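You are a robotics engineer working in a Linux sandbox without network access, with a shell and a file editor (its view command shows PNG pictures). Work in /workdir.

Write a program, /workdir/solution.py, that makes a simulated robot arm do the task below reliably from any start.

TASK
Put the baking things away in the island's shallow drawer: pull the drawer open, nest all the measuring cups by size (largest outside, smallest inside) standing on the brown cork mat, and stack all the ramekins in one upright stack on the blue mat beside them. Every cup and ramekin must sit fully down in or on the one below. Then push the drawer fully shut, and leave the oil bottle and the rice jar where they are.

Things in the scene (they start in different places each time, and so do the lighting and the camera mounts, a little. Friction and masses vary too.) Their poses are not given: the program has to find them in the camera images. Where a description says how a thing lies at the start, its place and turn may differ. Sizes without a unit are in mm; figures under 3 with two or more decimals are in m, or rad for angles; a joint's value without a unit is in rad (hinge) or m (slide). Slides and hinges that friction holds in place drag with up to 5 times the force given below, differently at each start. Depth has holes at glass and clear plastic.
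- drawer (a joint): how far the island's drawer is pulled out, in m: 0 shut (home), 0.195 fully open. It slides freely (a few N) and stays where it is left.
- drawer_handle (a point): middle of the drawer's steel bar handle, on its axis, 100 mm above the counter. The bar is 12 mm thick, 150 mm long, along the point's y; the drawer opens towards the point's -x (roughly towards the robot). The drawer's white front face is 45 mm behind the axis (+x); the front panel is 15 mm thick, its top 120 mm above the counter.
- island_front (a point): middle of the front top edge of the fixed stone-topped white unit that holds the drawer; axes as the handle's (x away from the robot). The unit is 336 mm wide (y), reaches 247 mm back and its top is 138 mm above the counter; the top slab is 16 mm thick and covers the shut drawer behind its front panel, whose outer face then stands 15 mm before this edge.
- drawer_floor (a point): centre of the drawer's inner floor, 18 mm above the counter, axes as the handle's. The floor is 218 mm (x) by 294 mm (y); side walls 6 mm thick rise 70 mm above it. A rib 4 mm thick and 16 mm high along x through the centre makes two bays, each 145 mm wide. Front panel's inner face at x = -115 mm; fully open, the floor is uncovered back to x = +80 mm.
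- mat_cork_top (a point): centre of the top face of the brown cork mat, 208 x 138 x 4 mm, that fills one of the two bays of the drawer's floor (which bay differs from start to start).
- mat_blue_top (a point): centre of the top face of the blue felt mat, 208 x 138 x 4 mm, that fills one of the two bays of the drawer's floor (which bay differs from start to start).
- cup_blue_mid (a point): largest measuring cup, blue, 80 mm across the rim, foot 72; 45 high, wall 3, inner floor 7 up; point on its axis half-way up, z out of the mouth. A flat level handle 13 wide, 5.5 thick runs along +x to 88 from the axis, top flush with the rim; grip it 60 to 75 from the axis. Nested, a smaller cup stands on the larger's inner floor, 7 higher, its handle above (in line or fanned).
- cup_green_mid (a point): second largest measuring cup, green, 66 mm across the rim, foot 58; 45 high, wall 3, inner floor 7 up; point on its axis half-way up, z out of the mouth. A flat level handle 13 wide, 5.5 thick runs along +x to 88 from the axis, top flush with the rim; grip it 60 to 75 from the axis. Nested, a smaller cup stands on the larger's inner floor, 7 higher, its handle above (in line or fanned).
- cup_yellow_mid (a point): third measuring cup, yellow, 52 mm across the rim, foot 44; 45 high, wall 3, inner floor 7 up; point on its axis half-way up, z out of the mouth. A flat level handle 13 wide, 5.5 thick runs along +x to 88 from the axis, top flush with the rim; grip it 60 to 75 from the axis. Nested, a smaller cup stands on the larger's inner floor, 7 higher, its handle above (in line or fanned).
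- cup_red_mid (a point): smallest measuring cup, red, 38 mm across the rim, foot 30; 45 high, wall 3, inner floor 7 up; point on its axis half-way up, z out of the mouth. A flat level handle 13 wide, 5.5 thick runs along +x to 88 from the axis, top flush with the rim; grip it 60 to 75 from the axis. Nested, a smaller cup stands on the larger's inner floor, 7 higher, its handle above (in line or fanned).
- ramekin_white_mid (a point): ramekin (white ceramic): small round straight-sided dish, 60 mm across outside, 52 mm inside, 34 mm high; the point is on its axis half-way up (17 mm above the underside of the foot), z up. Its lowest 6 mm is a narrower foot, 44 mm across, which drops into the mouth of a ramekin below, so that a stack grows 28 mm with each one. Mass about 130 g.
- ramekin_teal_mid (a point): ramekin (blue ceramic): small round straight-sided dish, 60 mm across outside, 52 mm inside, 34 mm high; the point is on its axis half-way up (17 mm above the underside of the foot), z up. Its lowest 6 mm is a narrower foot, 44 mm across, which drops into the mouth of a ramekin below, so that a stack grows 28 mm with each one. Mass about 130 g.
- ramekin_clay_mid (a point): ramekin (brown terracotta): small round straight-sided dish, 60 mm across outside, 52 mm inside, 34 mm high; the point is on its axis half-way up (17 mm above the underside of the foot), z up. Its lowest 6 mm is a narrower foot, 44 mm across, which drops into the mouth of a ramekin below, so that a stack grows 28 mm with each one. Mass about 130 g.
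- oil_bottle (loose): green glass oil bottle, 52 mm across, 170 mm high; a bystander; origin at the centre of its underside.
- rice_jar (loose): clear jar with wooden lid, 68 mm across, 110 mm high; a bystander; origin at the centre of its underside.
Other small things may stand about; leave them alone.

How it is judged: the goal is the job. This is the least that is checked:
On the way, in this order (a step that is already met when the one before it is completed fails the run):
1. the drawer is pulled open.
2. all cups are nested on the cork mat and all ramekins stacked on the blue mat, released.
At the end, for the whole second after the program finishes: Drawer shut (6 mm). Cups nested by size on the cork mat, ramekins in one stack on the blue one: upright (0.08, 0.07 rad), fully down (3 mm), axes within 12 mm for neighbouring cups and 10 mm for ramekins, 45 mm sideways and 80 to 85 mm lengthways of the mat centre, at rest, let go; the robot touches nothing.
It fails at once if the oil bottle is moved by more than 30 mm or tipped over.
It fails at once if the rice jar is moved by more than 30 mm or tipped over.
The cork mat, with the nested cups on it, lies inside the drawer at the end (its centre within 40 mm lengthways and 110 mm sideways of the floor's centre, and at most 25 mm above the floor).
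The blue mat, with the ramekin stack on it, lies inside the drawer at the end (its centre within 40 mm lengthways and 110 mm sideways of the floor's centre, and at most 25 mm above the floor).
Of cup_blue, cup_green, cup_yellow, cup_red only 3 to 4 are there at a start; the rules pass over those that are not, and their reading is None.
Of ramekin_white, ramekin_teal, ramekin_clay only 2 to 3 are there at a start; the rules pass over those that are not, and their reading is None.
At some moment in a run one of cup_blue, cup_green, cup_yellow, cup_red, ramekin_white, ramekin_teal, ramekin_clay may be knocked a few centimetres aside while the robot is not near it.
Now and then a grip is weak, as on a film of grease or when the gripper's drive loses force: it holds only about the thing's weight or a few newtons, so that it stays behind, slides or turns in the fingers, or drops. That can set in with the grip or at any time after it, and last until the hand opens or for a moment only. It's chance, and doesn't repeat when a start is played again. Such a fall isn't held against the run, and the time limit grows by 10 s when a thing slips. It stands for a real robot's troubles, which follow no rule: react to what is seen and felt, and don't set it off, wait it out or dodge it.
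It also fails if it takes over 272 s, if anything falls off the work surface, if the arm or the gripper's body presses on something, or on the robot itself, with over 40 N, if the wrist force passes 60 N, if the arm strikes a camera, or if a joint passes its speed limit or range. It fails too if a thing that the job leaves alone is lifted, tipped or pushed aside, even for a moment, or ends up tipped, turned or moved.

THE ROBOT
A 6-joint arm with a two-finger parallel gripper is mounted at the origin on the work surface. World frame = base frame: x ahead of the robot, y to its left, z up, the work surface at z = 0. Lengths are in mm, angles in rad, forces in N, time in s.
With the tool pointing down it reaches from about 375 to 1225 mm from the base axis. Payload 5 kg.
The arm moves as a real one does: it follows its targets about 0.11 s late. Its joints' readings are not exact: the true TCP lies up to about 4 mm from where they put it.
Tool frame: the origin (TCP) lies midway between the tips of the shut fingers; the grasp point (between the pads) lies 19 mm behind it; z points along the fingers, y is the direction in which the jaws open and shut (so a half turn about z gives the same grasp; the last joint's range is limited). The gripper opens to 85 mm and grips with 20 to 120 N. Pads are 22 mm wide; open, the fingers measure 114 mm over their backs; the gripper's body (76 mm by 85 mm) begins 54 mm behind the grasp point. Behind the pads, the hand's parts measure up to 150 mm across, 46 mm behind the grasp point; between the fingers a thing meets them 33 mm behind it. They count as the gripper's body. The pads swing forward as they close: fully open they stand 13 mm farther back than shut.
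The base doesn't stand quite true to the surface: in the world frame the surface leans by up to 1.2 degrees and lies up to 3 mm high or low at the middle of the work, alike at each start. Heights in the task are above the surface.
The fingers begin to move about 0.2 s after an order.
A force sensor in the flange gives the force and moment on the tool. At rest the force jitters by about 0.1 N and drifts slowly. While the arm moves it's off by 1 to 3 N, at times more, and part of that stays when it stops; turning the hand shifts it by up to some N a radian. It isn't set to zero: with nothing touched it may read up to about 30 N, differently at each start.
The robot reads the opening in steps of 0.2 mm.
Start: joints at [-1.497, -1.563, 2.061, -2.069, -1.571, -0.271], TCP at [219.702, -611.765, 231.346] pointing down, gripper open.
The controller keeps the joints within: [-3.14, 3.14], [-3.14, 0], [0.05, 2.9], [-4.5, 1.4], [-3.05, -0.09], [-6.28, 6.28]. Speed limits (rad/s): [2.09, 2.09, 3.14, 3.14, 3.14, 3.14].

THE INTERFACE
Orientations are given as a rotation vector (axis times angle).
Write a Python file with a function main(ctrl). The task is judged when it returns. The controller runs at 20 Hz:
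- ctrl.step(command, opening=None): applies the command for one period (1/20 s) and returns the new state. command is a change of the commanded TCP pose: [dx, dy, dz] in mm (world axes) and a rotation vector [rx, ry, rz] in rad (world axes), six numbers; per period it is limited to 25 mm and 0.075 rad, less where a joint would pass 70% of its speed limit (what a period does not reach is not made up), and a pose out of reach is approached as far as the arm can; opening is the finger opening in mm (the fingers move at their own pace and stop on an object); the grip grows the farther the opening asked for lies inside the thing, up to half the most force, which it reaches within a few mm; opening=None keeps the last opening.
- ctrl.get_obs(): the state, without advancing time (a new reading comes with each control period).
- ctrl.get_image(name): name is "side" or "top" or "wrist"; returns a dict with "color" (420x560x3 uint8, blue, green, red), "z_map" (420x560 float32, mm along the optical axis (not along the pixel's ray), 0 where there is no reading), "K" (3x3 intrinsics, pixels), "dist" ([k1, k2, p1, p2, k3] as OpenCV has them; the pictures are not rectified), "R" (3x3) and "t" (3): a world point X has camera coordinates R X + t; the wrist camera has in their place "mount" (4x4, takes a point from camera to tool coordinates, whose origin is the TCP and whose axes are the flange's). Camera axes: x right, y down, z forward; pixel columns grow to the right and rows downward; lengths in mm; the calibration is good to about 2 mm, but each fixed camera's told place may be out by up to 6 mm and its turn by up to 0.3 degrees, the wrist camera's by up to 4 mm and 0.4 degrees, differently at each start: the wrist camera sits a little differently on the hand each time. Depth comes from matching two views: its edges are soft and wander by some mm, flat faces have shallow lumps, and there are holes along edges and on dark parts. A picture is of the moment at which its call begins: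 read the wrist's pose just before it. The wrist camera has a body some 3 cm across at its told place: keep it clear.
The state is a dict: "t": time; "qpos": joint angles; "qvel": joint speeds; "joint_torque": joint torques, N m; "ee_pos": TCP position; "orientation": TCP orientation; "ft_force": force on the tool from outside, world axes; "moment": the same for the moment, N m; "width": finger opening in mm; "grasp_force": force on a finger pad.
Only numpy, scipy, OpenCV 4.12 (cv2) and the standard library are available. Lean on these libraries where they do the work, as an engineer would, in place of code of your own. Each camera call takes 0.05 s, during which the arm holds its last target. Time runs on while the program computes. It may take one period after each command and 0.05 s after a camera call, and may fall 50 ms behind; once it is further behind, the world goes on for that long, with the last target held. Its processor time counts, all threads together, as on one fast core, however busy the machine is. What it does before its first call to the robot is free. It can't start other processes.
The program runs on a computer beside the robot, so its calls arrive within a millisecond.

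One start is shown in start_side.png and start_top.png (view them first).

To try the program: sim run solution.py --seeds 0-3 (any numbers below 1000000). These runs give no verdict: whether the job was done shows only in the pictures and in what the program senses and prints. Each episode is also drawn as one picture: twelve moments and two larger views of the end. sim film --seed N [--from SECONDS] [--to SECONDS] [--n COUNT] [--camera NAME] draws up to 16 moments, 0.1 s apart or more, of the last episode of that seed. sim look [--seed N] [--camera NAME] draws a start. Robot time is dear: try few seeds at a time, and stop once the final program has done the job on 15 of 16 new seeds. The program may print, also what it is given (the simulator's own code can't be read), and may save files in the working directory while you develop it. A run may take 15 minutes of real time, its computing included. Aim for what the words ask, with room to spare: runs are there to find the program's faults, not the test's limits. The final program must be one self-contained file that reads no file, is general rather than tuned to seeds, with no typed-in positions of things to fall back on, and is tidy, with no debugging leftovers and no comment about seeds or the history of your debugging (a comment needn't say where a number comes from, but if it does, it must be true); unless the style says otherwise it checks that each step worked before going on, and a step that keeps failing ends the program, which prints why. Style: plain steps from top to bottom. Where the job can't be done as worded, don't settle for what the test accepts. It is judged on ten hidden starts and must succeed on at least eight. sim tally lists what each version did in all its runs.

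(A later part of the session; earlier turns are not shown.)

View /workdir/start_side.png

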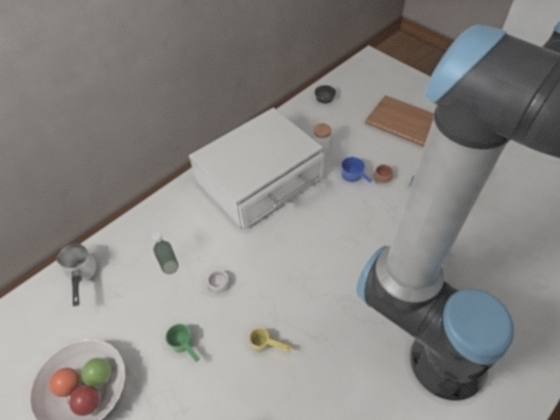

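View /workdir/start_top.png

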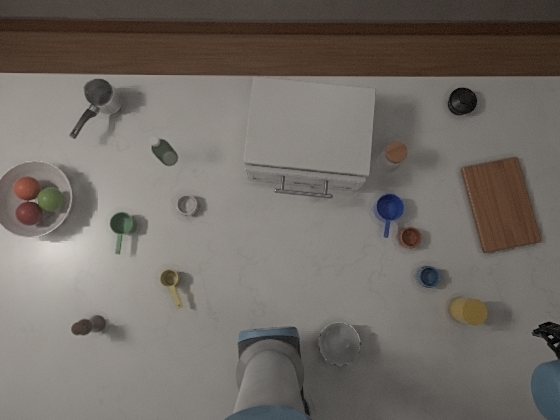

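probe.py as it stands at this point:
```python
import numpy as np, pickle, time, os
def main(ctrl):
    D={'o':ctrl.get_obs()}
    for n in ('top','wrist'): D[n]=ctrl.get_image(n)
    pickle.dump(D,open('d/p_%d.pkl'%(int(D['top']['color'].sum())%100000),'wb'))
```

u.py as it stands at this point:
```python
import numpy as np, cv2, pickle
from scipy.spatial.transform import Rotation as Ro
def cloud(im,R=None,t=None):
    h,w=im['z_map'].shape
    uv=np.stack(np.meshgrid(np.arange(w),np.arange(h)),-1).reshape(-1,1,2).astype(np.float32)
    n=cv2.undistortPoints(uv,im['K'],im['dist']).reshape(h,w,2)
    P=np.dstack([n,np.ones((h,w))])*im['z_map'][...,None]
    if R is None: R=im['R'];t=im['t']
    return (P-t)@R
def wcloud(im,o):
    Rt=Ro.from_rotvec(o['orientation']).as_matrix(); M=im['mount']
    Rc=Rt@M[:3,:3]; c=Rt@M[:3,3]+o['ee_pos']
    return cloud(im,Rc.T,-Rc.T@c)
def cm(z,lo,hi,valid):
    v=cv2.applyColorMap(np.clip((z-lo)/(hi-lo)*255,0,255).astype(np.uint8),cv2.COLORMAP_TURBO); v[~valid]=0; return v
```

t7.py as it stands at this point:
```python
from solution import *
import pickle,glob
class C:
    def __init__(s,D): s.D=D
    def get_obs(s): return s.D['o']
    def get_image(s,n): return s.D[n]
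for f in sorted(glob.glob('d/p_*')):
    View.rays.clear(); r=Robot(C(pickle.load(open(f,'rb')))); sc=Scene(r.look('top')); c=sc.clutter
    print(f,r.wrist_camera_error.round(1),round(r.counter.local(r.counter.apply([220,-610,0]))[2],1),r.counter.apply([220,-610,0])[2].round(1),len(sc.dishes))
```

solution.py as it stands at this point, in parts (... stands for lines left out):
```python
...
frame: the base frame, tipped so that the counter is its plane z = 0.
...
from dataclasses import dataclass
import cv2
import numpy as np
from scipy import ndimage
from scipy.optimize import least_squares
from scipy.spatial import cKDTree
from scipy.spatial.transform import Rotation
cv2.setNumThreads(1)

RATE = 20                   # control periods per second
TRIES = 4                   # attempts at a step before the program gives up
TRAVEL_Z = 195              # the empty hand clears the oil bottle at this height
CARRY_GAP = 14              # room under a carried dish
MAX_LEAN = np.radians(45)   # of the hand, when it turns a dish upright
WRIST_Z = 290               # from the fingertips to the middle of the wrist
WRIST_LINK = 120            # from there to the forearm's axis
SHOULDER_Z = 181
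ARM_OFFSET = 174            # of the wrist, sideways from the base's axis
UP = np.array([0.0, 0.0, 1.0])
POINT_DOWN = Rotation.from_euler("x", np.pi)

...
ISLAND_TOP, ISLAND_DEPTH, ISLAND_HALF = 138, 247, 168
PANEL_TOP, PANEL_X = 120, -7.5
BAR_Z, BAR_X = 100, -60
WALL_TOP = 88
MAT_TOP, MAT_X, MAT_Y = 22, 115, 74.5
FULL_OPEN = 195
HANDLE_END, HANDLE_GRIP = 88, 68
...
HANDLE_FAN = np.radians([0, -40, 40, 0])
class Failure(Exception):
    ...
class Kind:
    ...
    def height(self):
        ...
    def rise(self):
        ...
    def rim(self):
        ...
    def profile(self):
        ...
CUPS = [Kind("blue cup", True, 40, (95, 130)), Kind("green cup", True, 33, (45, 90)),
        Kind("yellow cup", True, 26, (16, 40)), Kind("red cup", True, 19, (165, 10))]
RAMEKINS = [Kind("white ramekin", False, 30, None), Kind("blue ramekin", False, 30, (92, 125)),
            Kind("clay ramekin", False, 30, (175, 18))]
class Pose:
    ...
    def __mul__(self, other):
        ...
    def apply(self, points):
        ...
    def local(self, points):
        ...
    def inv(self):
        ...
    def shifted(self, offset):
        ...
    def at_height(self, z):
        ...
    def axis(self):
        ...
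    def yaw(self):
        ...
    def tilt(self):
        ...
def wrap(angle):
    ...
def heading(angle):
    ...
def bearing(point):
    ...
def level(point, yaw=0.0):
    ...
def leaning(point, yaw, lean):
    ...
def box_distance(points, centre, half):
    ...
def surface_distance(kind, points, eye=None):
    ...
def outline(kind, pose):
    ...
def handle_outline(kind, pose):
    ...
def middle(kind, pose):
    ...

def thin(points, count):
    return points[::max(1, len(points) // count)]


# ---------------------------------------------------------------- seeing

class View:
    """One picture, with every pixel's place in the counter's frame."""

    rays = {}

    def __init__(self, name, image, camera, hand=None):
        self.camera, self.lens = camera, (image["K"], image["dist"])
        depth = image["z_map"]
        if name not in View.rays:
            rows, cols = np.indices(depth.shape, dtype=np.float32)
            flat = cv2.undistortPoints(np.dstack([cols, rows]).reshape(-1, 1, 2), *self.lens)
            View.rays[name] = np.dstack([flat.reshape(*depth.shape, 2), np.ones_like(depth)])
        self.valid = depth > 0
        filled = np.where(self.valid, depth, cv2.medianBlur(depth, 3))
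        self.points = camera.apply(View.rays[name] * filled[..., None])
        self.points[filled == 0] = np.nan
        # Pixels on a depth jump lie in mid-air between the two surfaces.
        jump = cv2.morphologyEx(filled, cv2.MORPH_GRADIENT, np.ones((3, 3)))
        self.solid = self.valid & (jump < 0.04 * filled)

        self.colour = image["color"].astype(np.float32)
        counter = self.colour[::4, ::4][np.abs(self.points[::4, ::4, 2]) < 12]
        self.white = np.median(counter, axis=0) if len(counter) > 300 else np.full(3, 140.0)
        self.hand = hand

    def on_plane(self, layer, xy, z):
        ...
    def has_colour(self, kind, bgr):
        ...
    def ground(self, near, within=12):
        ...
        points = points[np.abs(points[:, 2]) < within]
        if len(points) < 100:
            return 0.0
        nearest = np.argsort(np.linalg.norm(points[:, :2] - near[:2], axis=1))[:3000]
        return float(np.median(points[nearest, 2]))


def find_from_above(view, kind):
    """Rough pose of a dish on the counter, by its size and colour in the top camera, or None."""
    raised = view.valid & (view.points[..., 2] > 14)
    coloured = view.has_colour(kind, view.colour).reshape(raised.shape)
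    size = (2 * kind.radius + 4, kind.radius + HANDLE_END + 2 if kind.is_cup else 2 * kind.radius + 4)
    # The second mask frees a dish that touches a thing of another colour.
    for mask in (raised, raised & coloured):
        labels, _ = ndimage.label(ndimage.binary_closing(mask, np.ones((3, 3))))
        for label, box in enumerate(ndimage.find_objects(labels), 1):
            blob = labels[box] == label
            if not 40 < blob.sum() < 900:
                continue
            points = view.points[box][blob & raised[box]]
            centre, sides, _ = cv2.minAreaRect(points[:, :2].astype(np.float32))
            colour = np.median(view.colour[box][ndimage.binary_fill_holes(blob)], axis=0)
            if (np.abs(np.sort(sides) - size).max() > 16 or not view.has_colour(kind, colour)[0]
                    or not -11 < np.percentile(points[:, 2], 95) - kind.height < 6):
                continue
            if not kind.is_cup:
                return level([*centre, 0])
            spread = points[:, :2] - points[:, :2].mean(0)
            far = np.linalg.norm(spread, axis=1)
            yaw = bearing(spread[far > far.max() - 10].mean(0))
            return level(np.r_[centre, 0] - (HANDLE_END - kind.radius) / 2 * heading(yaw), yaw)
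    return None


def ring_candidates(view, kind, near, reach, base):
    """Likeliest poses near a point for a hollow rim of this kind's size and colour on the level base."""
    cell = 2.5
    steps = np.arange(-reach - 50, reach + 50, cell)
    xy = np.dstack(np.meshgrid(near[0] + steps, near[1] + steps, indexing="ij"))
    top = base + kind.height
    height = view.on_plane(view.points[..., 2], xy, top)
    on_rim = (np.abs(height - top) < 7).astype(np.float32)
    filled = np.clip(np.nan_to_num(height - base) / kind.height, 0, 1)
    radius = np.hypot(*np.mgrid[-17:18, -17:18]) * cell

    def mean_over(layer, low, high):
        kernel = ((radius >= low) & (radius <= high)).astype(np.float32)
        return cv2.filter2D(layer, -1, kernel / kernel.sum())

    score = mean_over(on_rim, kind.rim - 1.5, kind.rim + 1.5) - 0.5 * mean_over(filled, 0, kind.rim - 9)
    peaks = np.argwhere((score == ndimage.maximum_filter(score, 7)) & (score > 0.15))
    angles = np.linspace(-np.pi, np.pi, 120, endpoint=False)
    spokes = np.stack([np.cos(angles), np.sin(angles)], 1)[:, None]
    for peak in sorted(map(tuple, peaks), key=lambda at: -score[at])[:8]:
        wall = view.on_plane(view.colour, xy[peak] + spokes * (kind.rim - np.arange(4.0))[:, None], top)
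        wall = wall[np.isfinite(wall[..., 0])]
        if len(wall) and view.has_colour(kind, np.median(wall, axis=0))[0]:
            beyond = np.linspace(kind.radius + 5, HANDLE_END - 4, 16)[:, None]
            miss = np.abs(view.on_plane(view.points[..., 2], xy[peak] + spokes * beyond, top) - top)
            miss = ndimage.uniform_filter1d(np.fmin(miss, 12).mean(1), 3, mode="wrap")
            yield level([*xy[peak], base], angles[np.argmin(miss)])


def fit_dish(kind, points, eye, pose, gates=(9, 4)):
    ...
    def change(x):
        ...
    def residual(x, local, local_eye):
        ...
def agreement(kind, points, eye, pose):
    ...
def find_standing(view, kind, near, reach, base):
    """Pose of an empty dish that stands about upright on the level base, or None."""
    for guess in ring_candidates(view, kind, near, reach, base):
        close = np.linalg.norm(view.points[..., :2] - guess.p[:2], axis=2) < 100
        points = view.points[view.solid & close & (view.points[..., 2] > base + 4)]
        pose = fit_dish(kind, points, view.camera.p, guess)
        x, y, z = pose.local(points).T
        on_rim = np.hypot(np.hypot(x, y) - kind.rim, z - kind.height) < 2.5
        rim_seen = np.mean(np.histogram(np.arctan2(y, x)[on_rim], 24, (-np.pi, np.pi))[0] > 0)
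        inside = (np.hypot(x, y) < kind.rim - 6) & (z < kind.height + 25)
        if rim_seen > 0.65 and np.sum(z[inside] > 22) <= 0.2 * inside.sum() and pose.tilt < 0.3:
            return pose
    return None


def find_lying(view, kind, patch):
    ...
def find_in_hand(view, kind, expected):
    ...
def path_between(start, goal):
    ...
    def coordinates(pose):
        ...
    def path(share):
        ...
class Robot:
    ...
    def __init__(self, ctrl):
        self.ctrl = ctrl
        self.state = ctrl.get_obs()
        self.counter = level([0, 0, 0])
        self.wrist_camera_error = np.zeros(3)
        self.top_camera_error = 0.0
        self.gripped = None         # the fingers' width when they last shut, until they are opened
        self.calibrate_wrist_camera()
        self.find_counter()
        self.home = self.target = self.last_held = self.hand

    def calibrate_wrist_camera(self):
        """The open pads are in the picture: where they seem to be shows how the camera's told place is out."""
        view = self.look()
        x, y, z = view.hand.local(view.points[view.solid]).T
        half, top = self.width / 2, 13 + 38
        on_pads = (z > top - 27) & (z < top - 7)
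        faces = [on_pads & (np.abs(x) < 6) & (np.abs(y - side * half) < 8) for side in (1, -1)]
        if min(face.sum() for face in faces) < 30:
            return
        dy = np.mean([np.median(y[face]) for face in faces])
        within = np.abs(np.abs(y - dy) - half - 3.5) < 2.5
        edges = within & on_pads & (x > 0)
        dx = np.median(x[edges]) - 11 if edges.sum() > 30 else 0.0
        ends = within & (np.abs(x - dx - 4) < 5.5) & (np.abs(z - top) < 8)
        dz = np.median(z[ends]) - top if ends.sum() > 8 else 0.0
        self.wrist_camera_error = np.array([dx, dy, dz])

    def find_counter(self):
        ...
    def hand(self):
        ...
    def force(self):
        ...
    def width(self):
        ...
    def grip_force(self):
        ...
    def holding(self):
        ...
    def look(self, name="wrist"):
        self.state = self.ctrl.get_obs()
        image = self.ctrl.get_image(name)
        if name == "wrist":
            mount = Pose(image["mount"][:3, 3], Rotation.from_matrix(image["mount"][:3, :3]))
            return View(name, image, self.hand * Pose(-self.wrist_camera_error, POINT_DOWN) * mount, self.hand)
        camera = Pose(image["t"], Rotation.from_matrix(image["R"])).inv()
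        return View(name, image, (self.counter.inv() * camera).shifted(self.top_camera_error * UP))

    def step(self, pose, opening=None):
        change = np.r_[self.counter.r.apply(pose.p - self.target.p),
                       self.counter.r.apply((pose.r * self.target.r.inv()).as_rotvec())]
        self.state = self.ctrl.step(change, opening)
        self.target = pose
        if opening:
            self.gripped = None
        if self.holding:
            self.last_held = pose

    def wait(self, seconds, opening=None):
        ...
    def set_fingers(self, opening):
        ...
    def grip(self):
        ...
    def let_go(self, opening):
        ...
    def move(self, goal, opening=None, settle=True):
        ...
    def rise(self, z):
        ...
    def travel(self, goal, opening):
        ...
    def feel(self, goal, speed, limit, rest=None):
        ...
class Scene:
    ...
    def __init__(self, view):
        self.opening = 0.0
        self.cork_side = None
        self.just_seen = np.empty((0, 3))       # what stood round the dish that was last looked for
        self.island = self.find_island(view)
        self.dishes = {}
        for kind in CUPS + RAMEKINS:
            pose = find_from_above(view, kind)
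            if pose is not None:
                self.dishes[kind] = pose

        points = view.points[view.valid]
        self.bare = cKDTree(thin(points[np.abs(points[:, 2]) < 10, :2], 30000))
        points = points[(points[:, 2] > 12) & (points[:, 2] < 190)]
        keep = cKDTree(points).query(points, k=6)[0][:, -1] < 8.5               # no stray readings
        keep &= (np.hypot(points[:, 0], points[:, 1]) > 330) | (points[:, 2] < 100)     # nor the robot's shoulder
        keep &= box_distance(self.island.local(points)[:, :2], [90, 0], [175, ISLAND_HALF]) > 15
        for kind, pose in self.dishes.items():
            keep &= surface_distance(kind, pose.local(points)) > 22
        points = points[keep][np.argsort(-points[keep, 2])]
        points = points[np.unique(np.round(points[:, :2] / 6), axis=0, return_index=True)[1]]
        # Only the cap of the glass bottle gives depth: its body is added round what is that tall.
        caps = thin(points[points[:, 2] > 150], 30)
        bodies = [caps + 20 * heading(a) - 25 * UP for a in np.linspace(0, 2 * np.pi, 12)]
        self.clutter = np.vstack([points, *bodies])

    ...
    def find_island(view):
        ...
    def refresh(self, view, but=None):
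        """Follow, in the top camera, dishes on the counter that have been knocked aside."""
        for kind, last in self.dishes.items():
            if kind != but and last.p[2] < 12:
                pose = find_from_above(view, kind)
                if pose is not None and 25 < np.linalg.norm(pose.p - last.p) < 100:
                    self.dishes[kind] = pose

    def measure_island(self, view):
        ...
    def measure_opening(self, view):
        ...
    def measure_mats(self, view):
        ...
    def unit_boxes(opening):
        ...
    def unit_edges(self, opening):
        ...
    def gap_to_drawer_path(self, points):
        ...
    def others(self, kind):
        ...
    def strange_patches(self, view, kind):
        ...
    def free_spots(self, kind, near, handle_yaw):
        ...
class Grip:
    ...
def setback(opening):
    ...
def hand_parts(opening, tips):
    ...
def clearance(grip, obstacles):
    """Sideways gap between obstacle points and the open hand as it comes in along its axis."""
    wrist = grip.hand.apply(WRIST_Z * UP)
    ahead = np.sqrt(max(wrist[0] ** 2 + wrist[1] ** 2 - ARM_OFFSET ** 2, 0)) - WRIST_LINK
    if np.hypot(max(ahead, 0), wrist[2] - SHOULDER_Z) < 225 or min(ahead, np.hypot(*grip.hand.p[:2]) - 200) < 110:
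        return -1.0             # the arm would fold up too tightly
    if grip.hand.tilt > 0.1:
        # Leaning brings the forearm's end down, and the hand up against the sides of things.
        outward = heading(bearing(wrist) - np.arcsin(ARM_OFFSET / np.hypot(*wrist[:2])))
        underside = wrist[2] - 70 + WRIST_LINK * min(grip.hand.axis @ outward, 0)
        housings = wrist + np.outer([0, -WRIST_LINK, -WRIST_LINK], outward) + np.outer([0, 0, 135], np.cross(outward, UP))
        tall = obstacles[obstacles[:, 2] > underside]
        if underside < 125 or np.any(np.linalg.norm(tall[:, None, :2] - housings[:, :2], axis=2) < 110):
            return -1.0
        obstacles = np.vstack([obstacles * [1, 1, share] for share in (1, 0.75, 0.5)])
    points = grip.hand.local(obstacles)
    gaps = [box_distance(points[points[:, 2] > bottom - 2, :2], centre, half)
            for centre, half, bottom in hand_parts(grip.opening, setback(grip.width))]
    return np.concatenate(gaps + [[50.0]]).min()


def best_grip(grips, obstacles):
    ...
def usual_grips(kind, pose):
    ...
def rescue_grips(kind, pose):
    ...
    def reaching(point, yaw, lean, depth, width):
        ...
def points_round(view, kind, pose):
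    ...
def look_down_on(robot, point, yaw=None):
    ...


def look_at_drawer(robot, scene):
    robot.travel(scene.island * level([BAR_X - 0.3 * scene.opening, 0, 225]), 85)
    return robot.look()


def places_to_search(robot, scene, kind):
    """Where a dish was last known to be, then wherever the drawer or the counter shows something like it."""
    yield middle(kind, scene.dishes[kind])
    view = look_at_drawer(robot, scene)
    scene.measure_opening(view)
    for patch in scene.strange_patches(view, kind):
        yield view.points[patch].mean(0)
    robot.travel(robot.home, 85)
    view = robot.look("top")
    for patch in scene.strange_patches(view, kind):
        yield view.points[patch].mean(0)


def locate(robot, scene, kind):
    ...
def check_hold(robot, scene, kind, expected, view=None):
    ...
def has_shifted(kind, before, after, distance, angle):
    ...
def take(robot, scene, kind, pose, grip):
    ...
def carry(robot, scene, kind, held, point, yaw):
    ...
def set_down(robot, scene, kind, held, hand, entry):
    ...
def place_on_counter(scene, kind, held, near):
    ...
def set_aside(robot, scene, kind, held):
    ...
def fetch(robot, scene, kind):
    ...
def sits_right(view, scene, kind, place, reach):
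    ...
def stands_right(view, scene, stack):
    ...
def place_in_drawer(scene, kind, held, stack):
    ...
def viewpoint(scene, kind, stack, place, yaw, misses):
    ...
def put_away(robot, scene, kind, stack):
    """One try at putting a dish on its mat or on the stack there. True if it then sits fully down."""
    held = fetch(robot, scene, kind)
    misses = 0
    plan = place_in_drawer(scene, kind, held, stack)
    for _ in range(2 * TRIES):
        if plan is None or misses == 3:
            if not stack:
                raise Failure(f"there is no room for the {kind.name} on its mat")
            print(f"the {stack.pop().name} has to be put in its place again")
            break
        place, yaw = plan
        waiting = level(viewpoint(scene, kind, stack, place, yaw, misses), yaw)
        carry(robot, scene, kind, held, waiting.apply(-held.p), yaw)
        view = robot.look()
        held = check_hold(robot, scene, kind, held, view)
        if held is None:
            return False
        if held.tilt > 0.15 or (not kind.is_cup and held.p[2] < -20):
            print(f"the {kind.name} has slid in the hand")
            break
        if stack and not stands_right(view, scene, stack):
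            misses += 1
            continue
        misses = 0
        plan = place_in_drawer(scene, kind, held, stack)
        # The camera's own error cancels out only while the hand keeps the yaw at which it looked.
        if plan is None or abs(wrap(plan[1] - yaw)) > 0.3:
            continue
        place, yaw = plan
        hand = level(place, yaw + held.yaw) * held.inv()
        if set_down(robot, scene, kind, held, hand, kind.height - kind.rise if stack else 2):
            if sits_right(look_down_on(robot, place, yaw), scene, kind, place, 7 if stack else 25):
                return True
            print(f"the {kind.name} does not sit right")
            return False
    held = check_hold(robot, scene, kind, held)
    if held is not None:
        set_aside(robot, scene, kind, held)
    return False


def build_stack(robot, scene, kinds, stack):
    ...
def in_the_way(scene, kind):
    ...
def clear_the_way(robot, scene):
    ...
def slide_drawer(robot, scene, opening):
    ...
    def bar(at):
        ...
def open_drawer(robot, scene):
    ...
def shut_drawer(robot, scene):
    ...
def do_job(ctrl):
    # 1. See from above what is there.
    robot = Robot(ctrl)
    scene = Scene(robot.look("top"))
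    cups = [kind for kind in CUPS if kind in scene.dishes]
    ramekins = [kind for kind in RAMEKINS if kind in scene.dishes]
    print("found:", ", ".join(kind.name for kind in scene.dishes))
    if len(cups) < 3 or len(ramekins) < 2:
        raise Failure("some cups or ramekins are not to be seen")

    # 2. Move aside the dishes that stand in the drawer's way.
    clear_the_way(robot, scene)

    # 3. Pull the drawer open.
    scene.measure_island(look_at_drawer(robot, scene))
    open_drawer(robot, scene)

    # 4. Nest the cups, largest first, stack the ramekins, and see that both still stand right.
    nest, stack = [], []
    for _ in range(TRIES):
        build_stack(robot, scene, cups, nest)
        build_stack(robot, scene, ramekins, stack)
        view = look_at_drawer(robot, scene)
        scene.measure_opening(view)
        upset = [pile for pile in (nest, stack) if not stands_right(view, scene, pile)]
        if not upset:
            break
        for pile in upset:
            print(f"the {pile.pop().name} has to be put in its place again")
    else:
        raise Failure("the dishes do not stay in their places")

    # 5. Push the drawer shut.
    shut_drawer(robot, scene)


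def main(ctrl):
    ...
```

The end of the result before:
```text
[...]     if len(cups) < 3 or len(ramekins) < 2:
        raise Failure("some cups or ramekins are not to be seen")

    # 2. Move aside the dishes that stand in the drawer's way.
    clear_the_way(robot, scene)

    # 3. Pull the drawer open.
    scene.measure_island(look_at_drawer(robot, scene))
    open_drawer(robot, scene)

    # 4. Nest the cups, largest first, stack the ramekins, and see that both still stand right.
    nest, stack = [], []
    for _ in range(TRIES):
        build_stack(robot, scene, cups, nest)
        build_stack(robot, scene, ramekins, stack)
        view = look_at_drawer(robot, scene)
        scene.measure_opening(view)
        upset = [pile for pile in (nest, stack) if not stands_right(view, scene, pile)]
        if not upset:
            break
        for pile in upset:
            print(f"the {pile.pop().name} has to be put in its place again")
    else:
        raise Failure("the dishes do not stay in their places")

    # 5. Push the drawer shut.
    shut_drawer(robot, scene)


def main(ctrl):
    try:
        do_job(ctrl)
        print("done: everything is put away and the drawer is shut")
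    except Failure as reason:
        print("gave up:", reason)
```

```bash
cd /workdir; python3 - <<'E'
exec(open('ed.py').read())
between('''    rays = {}
''','''        self.valid = depth > 0''','''    def __init__(self, image, rays, camera, hand=None):
        self.camera, self.lens = camera, (image["K"], image["dist"])
        depth = image["z_map"]
''')
rep("View.rays[name] * filled","rays * filled")
rep('''class View:''','''def pixel_rays(image):
    """Each pixel's ray in the camera's frame, scaled to unit depth."""
    rows, cols = np.indices(image["z_map"].shape, dtype=np.float32)
    flat = cv2.undistortPoints(np.dstack([cols, rows]).reshape(-1, 1, 2), image["K"], image["dist"])
    return np.dstack([flat.reshape(*rows.shape, 2), np.ones_like(rows)])


class View:''')
between('''        if name == "wrist":
''','''    def step(self''','''        if name not in self.rays:
            self.rays[name] = pixel_rays(image)
        if name == "wrist":
            mount = Pose(image["mount"][:3, 3], Rotation.from_matrix(image["mount"][:3, :3]))
            camera = self.hand * Pose(-self.wrist_camera_error, POINT_DOWN) * mount
            return View(image, self.rays[name], camera, self.hand)
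        camera = self.counter.inv() * Pose(image["t"], Rotation.from_matrix(image["R"])).inv()
        return View(image, self.rays[name], camera.shifted(self.top_camera_error * UP))

''')
rep('''        self.wrist_camera_error = np.zeros(3)
''','''        self.rays = {}
        self.wrist_camera_error = np.zeros(3)
''')
rep('''        housings = wrist + np.outer([0, -WRIST_LINK, -WRIST_LINK], outward) + np.outer([0, 0, 135], np.cross(outward, UP))
''','''        joint = wrist - WRIST_LINK * outward
        housings = np.array([wrist, joint, joint + 135 * np.cross(outward, UP)])
''')
rep("half, top = self.width / 2, 13 + 38","half, top = self.width / 2, setback(85) + PAD_LENGTH")
rep("np.median(x[edges]) - 11 if","np.median(x[edges]) - PAD_WIDTH / 2 if")
rep("WRIST_Z = 290 ","PAD_LENGTH, PAD_WIDTH = 38, 22\nWRIST_Z = 290 ")
rep("""        # The camera's own error cancels out only while the hand keeps the yaw at which it looked.""","""        # What is left of the camera's error cancels out while the hand keeps the yaw at which it looked.""")
save()
E
sed -i 's/View.rays.clear(); //' rp.py t7.py
cat solution.py > probe.py; cat >> probe.py <<'E'

def main(ctrl):
    robot=Robot(ctrl); view=robot.look('top'); sc=Scene(view); out=[]
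    raised=view.valid&(view.points[...,2]>14); L,n=ndimage.label(ndimage.binary_closing(raised,np.ones((3,3))))
    for i in range(1,n+1):
        b=L==i
        if b.sum()<40: continue
        P=view.points[b&raised]; c,s,_=cv2.minAreaRect(P[:,:2].astype(np.float32)); h=np.percentile(P[:,2],95)
        k=[k for k,p in sc.dishes.items() if np.hypot(*(p.p[:2]-c))<45]
        col=np.median(view.colour[ndimage.binary_fill_holes(b)],axis=0)/view.white; hsv=cv2.cvtColor(col[None,None].astype(np.float32),cv2.COLOR_BGR2HSV)[0,0]
        if k:
            k=k[0]; size=(2*k.radius+4,k.radius+90 if k.is_cup else 64); out.append(f"{k.name[0]}{k.name.split()[1][0]}:{np.abs(np.sort(s)-size).max():.0f},{h-k.height:.0f},{hsv[0]/2:.0f},{hsv[1]:.2f}")
        elif h<60 and 270<c[0]<850 and abs(c[1])<600: out.append(f"UNMATCHED{np.round(c)}{np.round(s)}{h:.0f}{hsv.round(2)}")
    print('>',len(sc.dishes),robot.wrist_camera_error.round(0),' '.join(out))
E
sim run probe.py --seeds 100-129 | grep -E "^ +>|stopped|Error"
```

```text
    > 6 [-1. -0.  0.] bc:5,-4,114,0.42 yc:5,-2,27,0.28 cr:1,-6,6,0.29 gc:4,-2,67,0.26 rc:2,0,1,0.31 wr:2,-3,116,0.02
    > 5 [-0. -1.  1.] cr:5,-5,9,0.38 rc:6,1,180,0.37 bc:11,-2,112,0.65 yc:6,-0,25,0.34 br:6,-3,106,0.42
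    > 7 [ 3.  0. -3.] br:4,-5,106,0.27 yc:7,-2,26,0.30 bc:3,-4,113,0.36 gc:5,-2,65,0.21 cr:7,-5,7,0.40 rc:2,0,180,0.34 wr:4,-4,134,0.01
    > 7 [-0. -2. -0.] wr:3,-4,135,0.00 gc:3,-0,67,0.41 yc:3,-0,25,0.33 cr:2,-6,7,0.50 rc:4,-1,1,0.42 bc:4,-1,113,0.58 br:6,-4,105,0.36
    > 6 [-1.  1.  1.] cr:6,-5,6,0.36 br:0,-4,107,0.34 rc:4,-0,180,0.27 yc:4,1,25,0.34 gc:3,-1,67,0.39 wr:4,-5,152,0.01
    > 6 [ 2. -4.  1.] gc:3,-2,67,0.44 bc:7,-3,114,0.45 cr:6,-6,7,0.35 rc:2,2,180,0.48 yc:4,-1,22,0.28 wr:2,-5,131,0.01
    > 6 [ 2. -1.  1.] bc:7,-4,111,0.54 yc:7,-1,24,0.33 br:3,-6,105,0.32 gc:5,0,64,0.26 wr:2,-6,55,0.00 cr:7,-6,7,0.41
    > 5 [ 2. -2. -1.] cr:3,-5,8,0.44 rc:5,-0,180,0.41 bc:6,-3,113,0.57 wr:3,-5,83,0.02 yc:3,-1,25,0.29
    > 5 [-1. -0. -2.] rc:2,-0,0,0.33 br:3,-5,104,0.32 cr:4,-5,9,0.46 gc:2,-1,66,0.29 bc:2,-1,112,0.60
    > 5 [ 2. -4.  0.] yc:4,-2,25,0.41 bc:5,-2,114,0.40 wr:5,-6,43,0.05 rc:1,1,1,0.30 br:3,-3,105,0.38
    > 6 [-1. -1.  2.] gc:1,-1,69,0.31 bc:6,-4,113,0.68 yc:2,1,22,0.37 cr:3,-5,7,0.36 rc:5,-0,180,0.39 br:2,-4,108,0.38
    > 6 [-0. -1.  0.] rc:3,-1,0,0.43 bc:2,-3,113,0.61 br:5,-6,106,0.35 wr:6,-5,112,0.04 cr:4,-5,8,0.50 yc:3,-0,24,0.32
    > 7 [ 2. -3.  1.] bc:3,-0,113,0.55 gc:4,-2,65,0.41 rc:0,0,1,0.51 br:3,-6,107,0.37 yc:3,-0,22,0.33 cr:3,-5,8,0.52 wr:5,-6,13,0.05
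    > 6 [ 5. -1.  0.] gc:6,-2,65,0.25 br:4,-6,107,0.27 bc:6,-0,115,0.37 cr:3,-5,6,0.41 rc:3,1,0,0.44 wr:3,-4,136,0.02
    > 5 [-0. -1. -2.] yc:5,0,27,0.35 wr:5,-5,3,0.00 rc:3,-1,1,0.51 br:1,-6,107,0.33 gc:4,1,65,0.46
    > 6 [ 3. -1. -4.] bc:3,-2,114,0.26 wr:5,-6,127,0.01 br:2,-6,107,0.22 cr:4,-6,6,0.49 yc:4,-1,25,0.39 rc:4,1,180,0.32
    > 5 [ 4.  2. -1.] cr:5,-6,6,0.26 bc:3,-1,114,0.30 yc:4,0,23,0.23 gc:5,-0,64,0.23 wr:3,-5,170,0.01
    > 6 [ 3. -1. -4.] br:4,-6,105,0.29 cr:3,-5,7,0.52 bc:5,-2,115,0.52 rc:5,0,1,0.41 yc:2,0,23,0.41 gc:4,-1,65,0.41
    > 5 [ 2.  1. -1.] rc:6,-1,0,0.38 yc:4,-0,21,0.34 wr:1,-5,45,0.04 bc:5,0,114,0.45 br:3,-6,106,0.38
    > 5 [-2. -1.  2.] yc:4,-1,27,0.33 cr:6,-5,7,0.47 gc:2,-1,66,0.34 wr:2,-4,96,0.01 rc:3,-0,0,0.43
    > 7 [ 2.  1. -1.] cr:6,-5,6,0.40 yc:1,1,19,0.32 br:5,-7,109,0.36 gc:3,-1,64,0.24 rc:4,1,180,0.47 wr:5,-6,169,0.02 bc:3,-2,113,0.63
    > 4 [ 4. -3.  1.] UNMATCHED[ 516. -328.][190.  85.]40[223.89   0.36   0.57] rc:11,-0,180,0.35 cr:5,-4,7,0.29 yc:4,-2,27,0.25 gc:3,-1,64,0.25
    > 6 [ 0. -1. -2.] wr:3,-6,111,0.02 yc:5,-1,22,0.30 rc:5,-0,1,0.38 bc:7,-3,113,0.40 br:5,-7,107,0.28
    > 5 [1. 0. 1.] UNMATCHED[604. 386.][ 79. 186.]41[184.16   0.2    0.49] bc:6,-1,114,0.50 rc:4,-0,0,0.54 wr:6,-4,125,0.03 yc:2,1,23,0.34
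    > 5 [-1. -1. -1.] yc:12,0,25,0.24 bc:3,-3,113,0.64 wr:4,-5,136,0.04 br:2,-6,107,0.39 gc:5,-2,66,0.28
    > 5 [ 2. -2.  0.] wr:8,-4,127,0.03 yc:3,1,25,0.29 UNMATCHED[ 474. -483.][ 92. 188.]43[247.81   0.31   0.61] rc:1,-0,180,0.31
    > 6 [ 0.  1. -1.] br:3,-7,107,0.33 rc:1,-0,0,0.52 bc:2,-2,113,0.57 yc:1,-2,20,0.35 gc:11,2,66,0.31 cr:4,-4,8,0.52
    > 7 [-0.  0. -2.] bc:5,-3,116,0.33 br:1,-5,109,0.27 gc:3,-2,64,0.28 cr:3,-6,5,0.30 wr:1,-4,141,0.02 yc:3,1,21,0.31 rc:4,1,180,0.39
    > 7 [ 4. -3. -0.] bc:3,-3,112,0.52 br:2,-6,107,0.34 yc:2,-0,21,0.31 wr:3,-6,109,0.04 cr:7,-5,8,0.45 gc:5,1,67,0.37 rc:1,1,180,0.38
    > 7 [-0.  1. -2.] yc:9,-1,22,0.33 bc:3,-2,113,0.55 cr:3,-6,8,0.39 br:6,-4,108,0.39 wr:5,-5,129,0.03 rc:4,-1,179,0.44 gc:7,-0,66,0.29
```

```bash
cd /workdir; cat > probe2.py <<'E'
import pickle
def main(ctrl):
    D={'o':ctrl.get_obs()}
    for n in ('top','wrist'): D[n]=ctrl.get_image(n)
    pickle.dump(D,open('d/p_m%d.pkl'%(int(D['top']['color'].sum())%100000),'wb'))
E
for s in 121 123 125; do sim run probe2.py --seeds $s >/dev/null; done; python3 - <<'E'
exec(open('t7.py').read().split('for f in')[0])
from u import cm
rows=[]
for f in sorted(glob.glob('d/p_m*')):
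    D=pickle.load(open(f,'rb')); r=Robot(C(D)); v=r.look('top'); sc=Scene(v); print(f,[k.name for k in sc.dishes])
    rows.append(cv2.resize(np.hstack([D['top']['color'][150:340,40:520],cm(np.nan_to_num(v.points[...,2]),-10,60,v.valid)[150:340,40:520]]),None,fx=2,fy=2,interpolation=0))
cv2.imwrite('m.png',np.vstack(rows))
E
```

View /workdir/m.png

```text
d/p_m76847.pkl ['blue cup', 'yellow cup', 'red cup', 'white ramekin', 'clay ramekin']
d/p_m8991.pkl ['green cup', 'yellow cup', 'red cup', 'clay ramekin']
d/p_m9781.pkl ['blue cup', 'green cup', 'yellow cup', 'red cup', 'white ramekin', 'blue ramekin']
```

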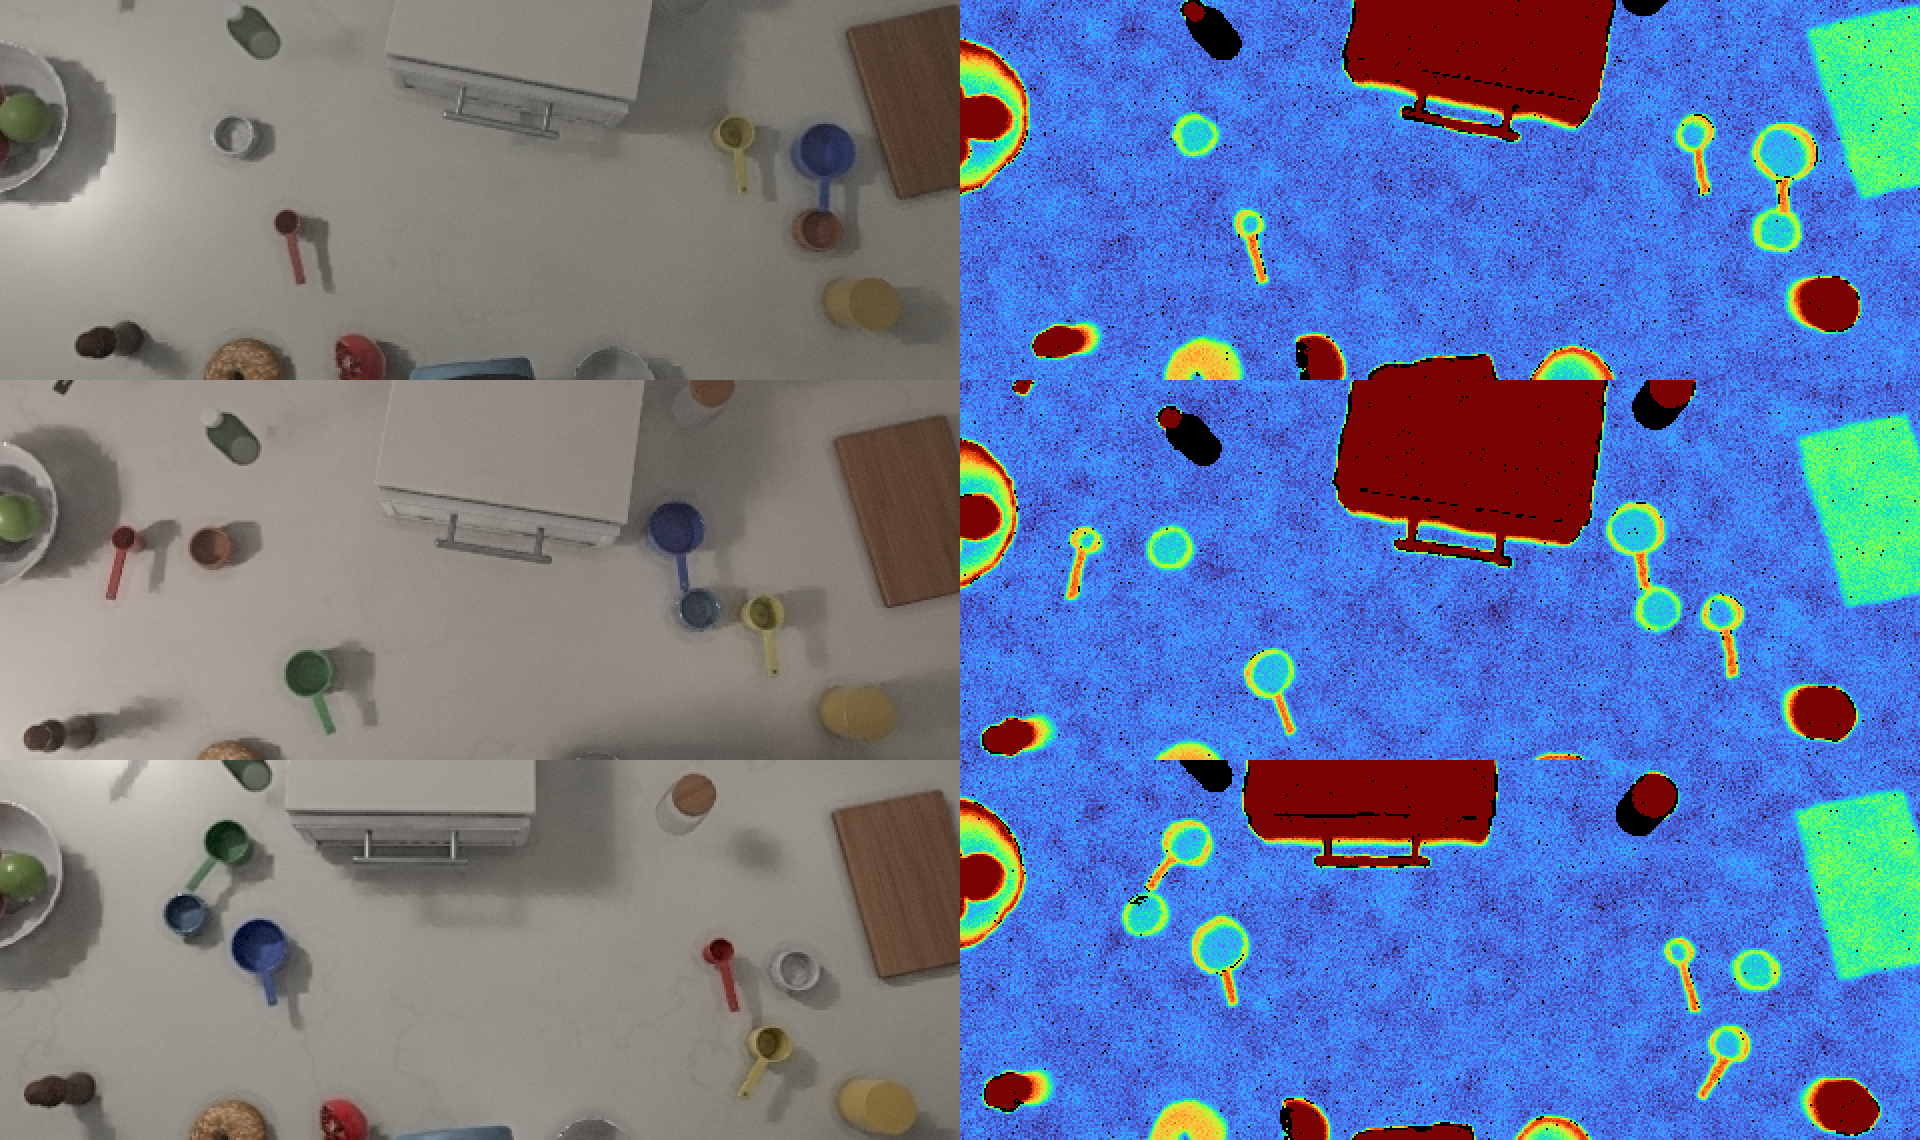

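```bash
cd /workdir; python3 - <<'E'
exec(open('ed.py').read())
rep('''    on_rim = (np.abs(height - top) < 7).astype(np.float32)
''','''    blurred_top = top if view.hand else base + 0.8 * kind.height       # from afar, a thin rim reads low
    on_rim = (np.abs(height - blurred_top) < 7).astype(np.float32)
''')
rep("key=lambda at: -score[at])[:8]:","key=lambda at: -score[at])[:8 if view.hand else 60]:")
rep("yield level([*xy[peak], base], angles[np.argmin(miss)])","yield level([*xy[peak], base], angles[np.argmin(miss)]), score[peak]")
rep("for guess in ring_candidates(","for guess, _ in ring_candidates(")
save()
E
cat > t13.py <<'E'
exec(open('t7.py').read().split('for f in')[0])
import time
for f in sorted(glob.glob('d/p_*')):
    r=Robot(C(pickle.load(open(f,'rb')))); v=r.look('top'); sc=Scene(v); T=[];F=[]
    for k in CUPS+RAMEKINS:
        c=[(p,s) for p,s in ring_candidates(v,k,sc.island.apply([-100,0,0]),720,0.) if 350<np.hypot(*p.p[:2])<1000 and all(np.linalg.norm(q.p-p.p)>o.radius+k.radius-15 for o,q in sc.dishes.items() if o!=k)]
        if k in sc.dishes:
            t=[s for p,s in c if np.linalg.norm(p.p-sc.dishes[k].p)<15]; T.append(round(float(max(t+[0])),2))
            c=[(p,s) for p,s in c if np.linalg.norm(p.p-sc.dishes[k].p)>60]
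        if c: F.append((k.name[0]+k.name.split()[1][0]+('' if k in sc.dishes else '*'),round(float(c[0][1]),2),*map(int,c[0][0].p[:2])))
    print(f[4:-4],T,F)
E
python3 t13.py
```

```text
11998 [0.0, 0.0, 0.61, 0.47, 0.6, 0.69] [('yc', 0.24, 283, 334), ('rc', 0.3, 180, 322), ('wr', 0.27, 658, 667), ('cr', 0.2, 618, -615)]
12555 [0.41, 0.5, 0.0, 0.59, 0.58, 0.46] [('bc', 0.2, 473, 261), ('yc', 0.21, 223, 279), ('rc', 0.37, 603, 754), ('wr', 0.25, 483, 274), ('cr*', 0.2, 630, -638)]
13947 [0.0, 0.57, 0.42, 0.4, 0.66, 0.47] [('wr*', 0.23, 474, -260)]
18192 [0.53, 0.45, 0.37, 0.0, 0.71, 0.49] [('gc', 0.21, 314, 275), ('rc', 0.3, 599, 750), ('wr', 0.3, 586, 770), ('cr', 0.18, 506, -626)]
20592 [0.4, 0.45, 0.0, 0.46, 0.67, 0.73, 0.67] [('yc', 0.19, 466, -315), ('wr', 0.23, 326, 297), ('cr', 0.21, 691, -660)]
22487 [0.0, 0.0, 0.54, 0.84, 0.67] [('bc', 0.24, 505, 432), ('wr', 0.65, 598, 780), ('cr*', 0.18, 223, 350)]
25613 [0.0, 0.51, 0.0, 0.65, 0.6] [('yc*', 0.23, 243, 270), ('rc', 0.3, 583, 745), ('wr*', 0.29, 545, -391), ('br', 0.18, 620, 335), ('cr', 0.23, 253, 265)]
25647 [0.0, 0.0, 0.51, 0.52, 0.74, 0.51, 0.6] [('yc', 0.21, 215, 286), ('rc', 0.25, 680, 686), ('wr', 0.28, 658, 659), ('cr', 0.19, 595, -695)]
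39969 [0.48, 0.48, 0.43, 0.46, 0.64, 0.66] [('bc', 0.2, 529, 277), ('wr', 0.24, 602, -377), ('br*', 0.38, 567, 342), ('cr', 0.16, 664, -672)]
41569 [0.0, 0.26, 0.49, 0.44, 0.77, 0.6, 0.67] [('bc', 0.19, 454, 400), ('yc', 0.21, 457, 273), ('wr', 0.26, 562, 318), ('br', 0.16, 459, 418), ('cr', 0.23, 584, -699)]
4439 [0.51, 0.0, 0.58, 0.0, 0.56, 0.54, 0.71] [('wr', 0.27, 664, 662), ('cr', 0.23, 569, -642)]
54489 [0.46, 0.36, 0.5, 0.56, 0.81, 0.62] [('yc', 0.21, 202, 286), ('wr', 0.24, 599, -133), ('cr', 0.21, 229, 266)]
63992 [0.57, 0.33, 0.0, 0.56, 0.65, 0.64, 0.47] [('bc', 0.2, 548, 495), ('gc', 0.2, 305, 240), ('wr', 0.22, 578, 160), ('br', 0.15, 608, 393), ('cr', 0.16, 560, -624)]
80910 [0.5, 0.3, 0.42, 0.62, 0.73, 0.5] [('rc*', 0.38, 595, 742), ('wr', 0.33, 652, 652), ('cr', 0.16, 250, 304)]
m76847 [0.71, 0.41, 0.6, 0.66, 0.74] [('wr', 0.29, 460, -517), ('br*', 0.23, 460, -462), ('cr', 0.17, 405, 240)]
m8991 [0.38, 0.6, 0.56, 0.78] [('bc*', 0.37, 565, -303), ('yc', 0.19, 263, 281), ('wr*', 0.24, 615, -276), ('br*', 0.68, 450, -333), ('cr', 0.19, 243, 338)]
m9781 [0.0, 0.56, 0.63, 0.56, 0.75, 0.56] [('yc', 0.21, 217, 288), ('rc', 0.25, 182, 335), ('wr', 0.28, 602, 360), ('cr*', 0.19, 219, 328)]
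```

```bash
cd /workdir; python3 - <<'E'
exec(open('ed.py').read())
rep('''def find_from_above(view, kind):
    """Rough pose of a dish on the counter, by its size and colour in the top camera, or None."""
    raised = view.valid & (view.points[..., 2] > 14)
''','''def find_from_above(view, kind, known):
    """Rough pose of a dish on the counter, by its size and colour in the top camera, or None."""
    raised = view.valid & (view.points[..., 2] > 14)
    for other, pose in known.items():
        if other != kind and not other.is_cup:
            points = view.points[raised]
            raised[raised] = (np.linalg.norm(points[:, :2] - pose.p[:2], axis=1) > 38) | (points[:, 2] > 38)
''')
rep('''        for kind in CUPS + RAMEKINS:
            pose = find_from_above(view, kind)
            if pose is not None:
                self.dishes[kind] = pose

        points = view.points[view.valid]
''','''        self.bare = self.clutter = None

    def map_clutter(self, view):
        """Note where the counter is bare, and all that stands on it besides the island and the dishes."""
        points = view.points[view.valid]
''')
rep("pose = find_from_above(view, kind)\n                if pose is not None and 25","pose = find_from_above(view, kind, {})\n                if pose is not None and 25")
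rep('''def places_to_search(''','''def survey(robot):
    """Find the island and the dishes from above; the wrist camera settles doubtful cases."""
    view = robot.look("top")
    scene = Scene(view)

    def confirmed_rim(kind):
        for guess, score in ring_candidates(view, kind, scene.island.apply([-100, 0, 0]), 720, 0.0):
            apart = all(np.linalg.norm(pose.p - guess.p) > other.radius + kind.radius - 15
                        for other, pose in scene.dishes.items())
            if score > 0.4 and apart and 350 < np.linalg.norm(guess.p) < 920:
                close = look_down_on(robot, guess.p)
                if find_standing(close, kind, guess.p, 25, close.ground(guess.p)) is not None:
                    return guess
        return None

    # Dishes of like colour that touch each other are only told apart in the second round.
    for thorough in (False, True):
        for kind in RAMEKINS + CUPS:
            if kind not in scene.dishes:
                pose = find_from_above(view, kind, scene.dishes) or (confirmed_rim(kind) if thorough else None)
                if pose is not None:
                    scene.dishes[kind] = pose
    scene.map_clutter(view)
    return scene


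def places_to_search(''')
rep('''    scene = Scene(robot.look("top"))
    cups''','''    scene = survey(robot)
    cups''')
rep('''", ".join(kind.name for kind in scene.dishes))''','''", ".join(kind.name for kind in cups + ramekins))''')
rep('''    """Likeliest poses near a point for a hollow rim of this kind's size and colour on the level base."""''','''    """Likeliest poses near a point, with scores, for a rim of this kind's size and colour on the level base."""''')
save()
E
cat > t14.py <<'E'
exec(open('t7.py').read().split('for f in')[0])
import solution as S,time
class V:
    def ground(s,p): return 0
S.look_down_on=lambda r,p:(print('   look',p.round()),V())[1]
S.find_standing=lambda *a:True
for f in sorted(glob.glob('d/p_*')):
    r=Robot(C(pickle.load(open(f,'rb')))); t=time.process_time(); sc=survey(r); print(f[4:-4],round(time.process_time()-t,1),[k.name for k in sc.dishes])
E
OMP_NUM_THREADS=1 python3 t14.py; awk 'length>120' solution.py; python3 -m pyflakes solution.py 2>&1 | head; sim run solution.py --seeds 121; sim run solution.py --seeds 125
```

```text
11998 0.6 ['white ramekin', 'clay ramekin', 'blue cup', 'green cup', 'yellow cup', 'red cup']
12555 0.6 ['white ramekin', 'blue ramekin', 'blue cup', 'green cup', 'yellow cup', 'red cup']
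13947 0.6 ['blue ramekin', 'clay ramekin', 'blue cup', 'green cup', 'yellow cup', 'red cup']
18192 0.6 ['white ramekin', 'clay ramekin', 'blue cup', 'green cup', 'yellow cup', 'red cup']
20592 0.4 ['white ramekin', 'blue ramekin', 'clay ramekin', 'blue cup', 'green cup', 'yellow cup', 'red cup']
22487 1.0 ['white ramekin', 'blue ramekin', 'blue cup', 'green cup', 'red cup']
25613 1.1 ['blue ramekin', 'clay ramekin', 'blue cup', 'green cup', 'red cup']
25647 0.4 ['white ramekin', 'blue ramekin', 'clay ramekin', 'blue cup', 'green cup', 'yellow cup', 'red cup']
39969 0.7 ['white ramekin', 'clay ramekin', 'blue cup', 'green cup', 'yellow cup', 'red cup']
41569 0.5 ['white ramekin', 'blue ramekin', 'clay ramekin', 'blue cup', 'green cup', 'yellow cup', 'red cup']
4439 0.4 ['white ramekin', 'blue ramekin', 'clay ramekin', 'blue cup', 'green cup', 'yellow cup', 'red cup']
54489 0.8 ['white ramekin', 'blue ramekin', 'clay ramekin', 'green cup', 'yellow cup', 'red cup']
63992 0.5 ['white ramekin', 'blue ramekin', 'clay ramekin', 'blue cup', 'green cup', 'yellow cup', 'red cup']
80910 0.7 ['white ramekin', 'blue ramekin', 'clay ramekin', 'blue cup', 'green cup', 'yellow cup']
m76847 0.9 ['white ramekin', 'clay ramekin', 'blue cup', 'yellow cup', 'red cup']
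   look [ 451. -334.    0.]
m8991 0.9 ['clay ramekin', 'green cup', 'yellow cup', 'red cup', 'blue ramekin', 'blue cup']
m9781 0.8 ['white ramekin', 'blue ramekin', 'blue cup', 'green cup', 'yellow cup', 'red cup']
seed 121: ran (125.61 s, 0.91 s of it while the program computed)
  peaks (forces smoothed over 0.04 s; joint_speed as a share of its limit): {'wrist_N': 16.48, 'joint_speed': 0.48}
  printed:
    found: blue cup, green cup, yellow cup, red cup, blue ramekin, clay ramekin
    the drawer is 194 mm open
    the grip on the blue cup did not hold
    the blue cup is in place
    the green cup is in place
    the yellow cup is in place
    the grip on the red cup did not hold
    the red cup is in place
    the blue ramekin is in place
    the clay ramekin is in place
    the drawer is shut to 0.7 mm
    done: everything is put away and the drawer is shut
seed 121 drawn, picture: /workdir/pics/film_81_121.png
1 run
seed 125: ran (96.44 s, 0.74 s of it while the program computed)
  peaks (forces smoothed over 0.04 s; joint_speed as a share of its limit): {'wrist_N': 15.36, 'joint_speed': 0.48}
  printed:
    found: blue cup, yellow cup, red cup, white ramekin, clay ramekin
    the drawer is 194 mm open
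    the blue cup is in place
    the yellow cup is in place
    the red cup is in place
    the white ramekin is in place
    the clay ramekin is in place
    the drawer is shut to 0.7 mm
    done: everything is put away and the drawer is shut
seed 125 drawn, picture: /workdir/pics/film_82_125.png
1 run
```

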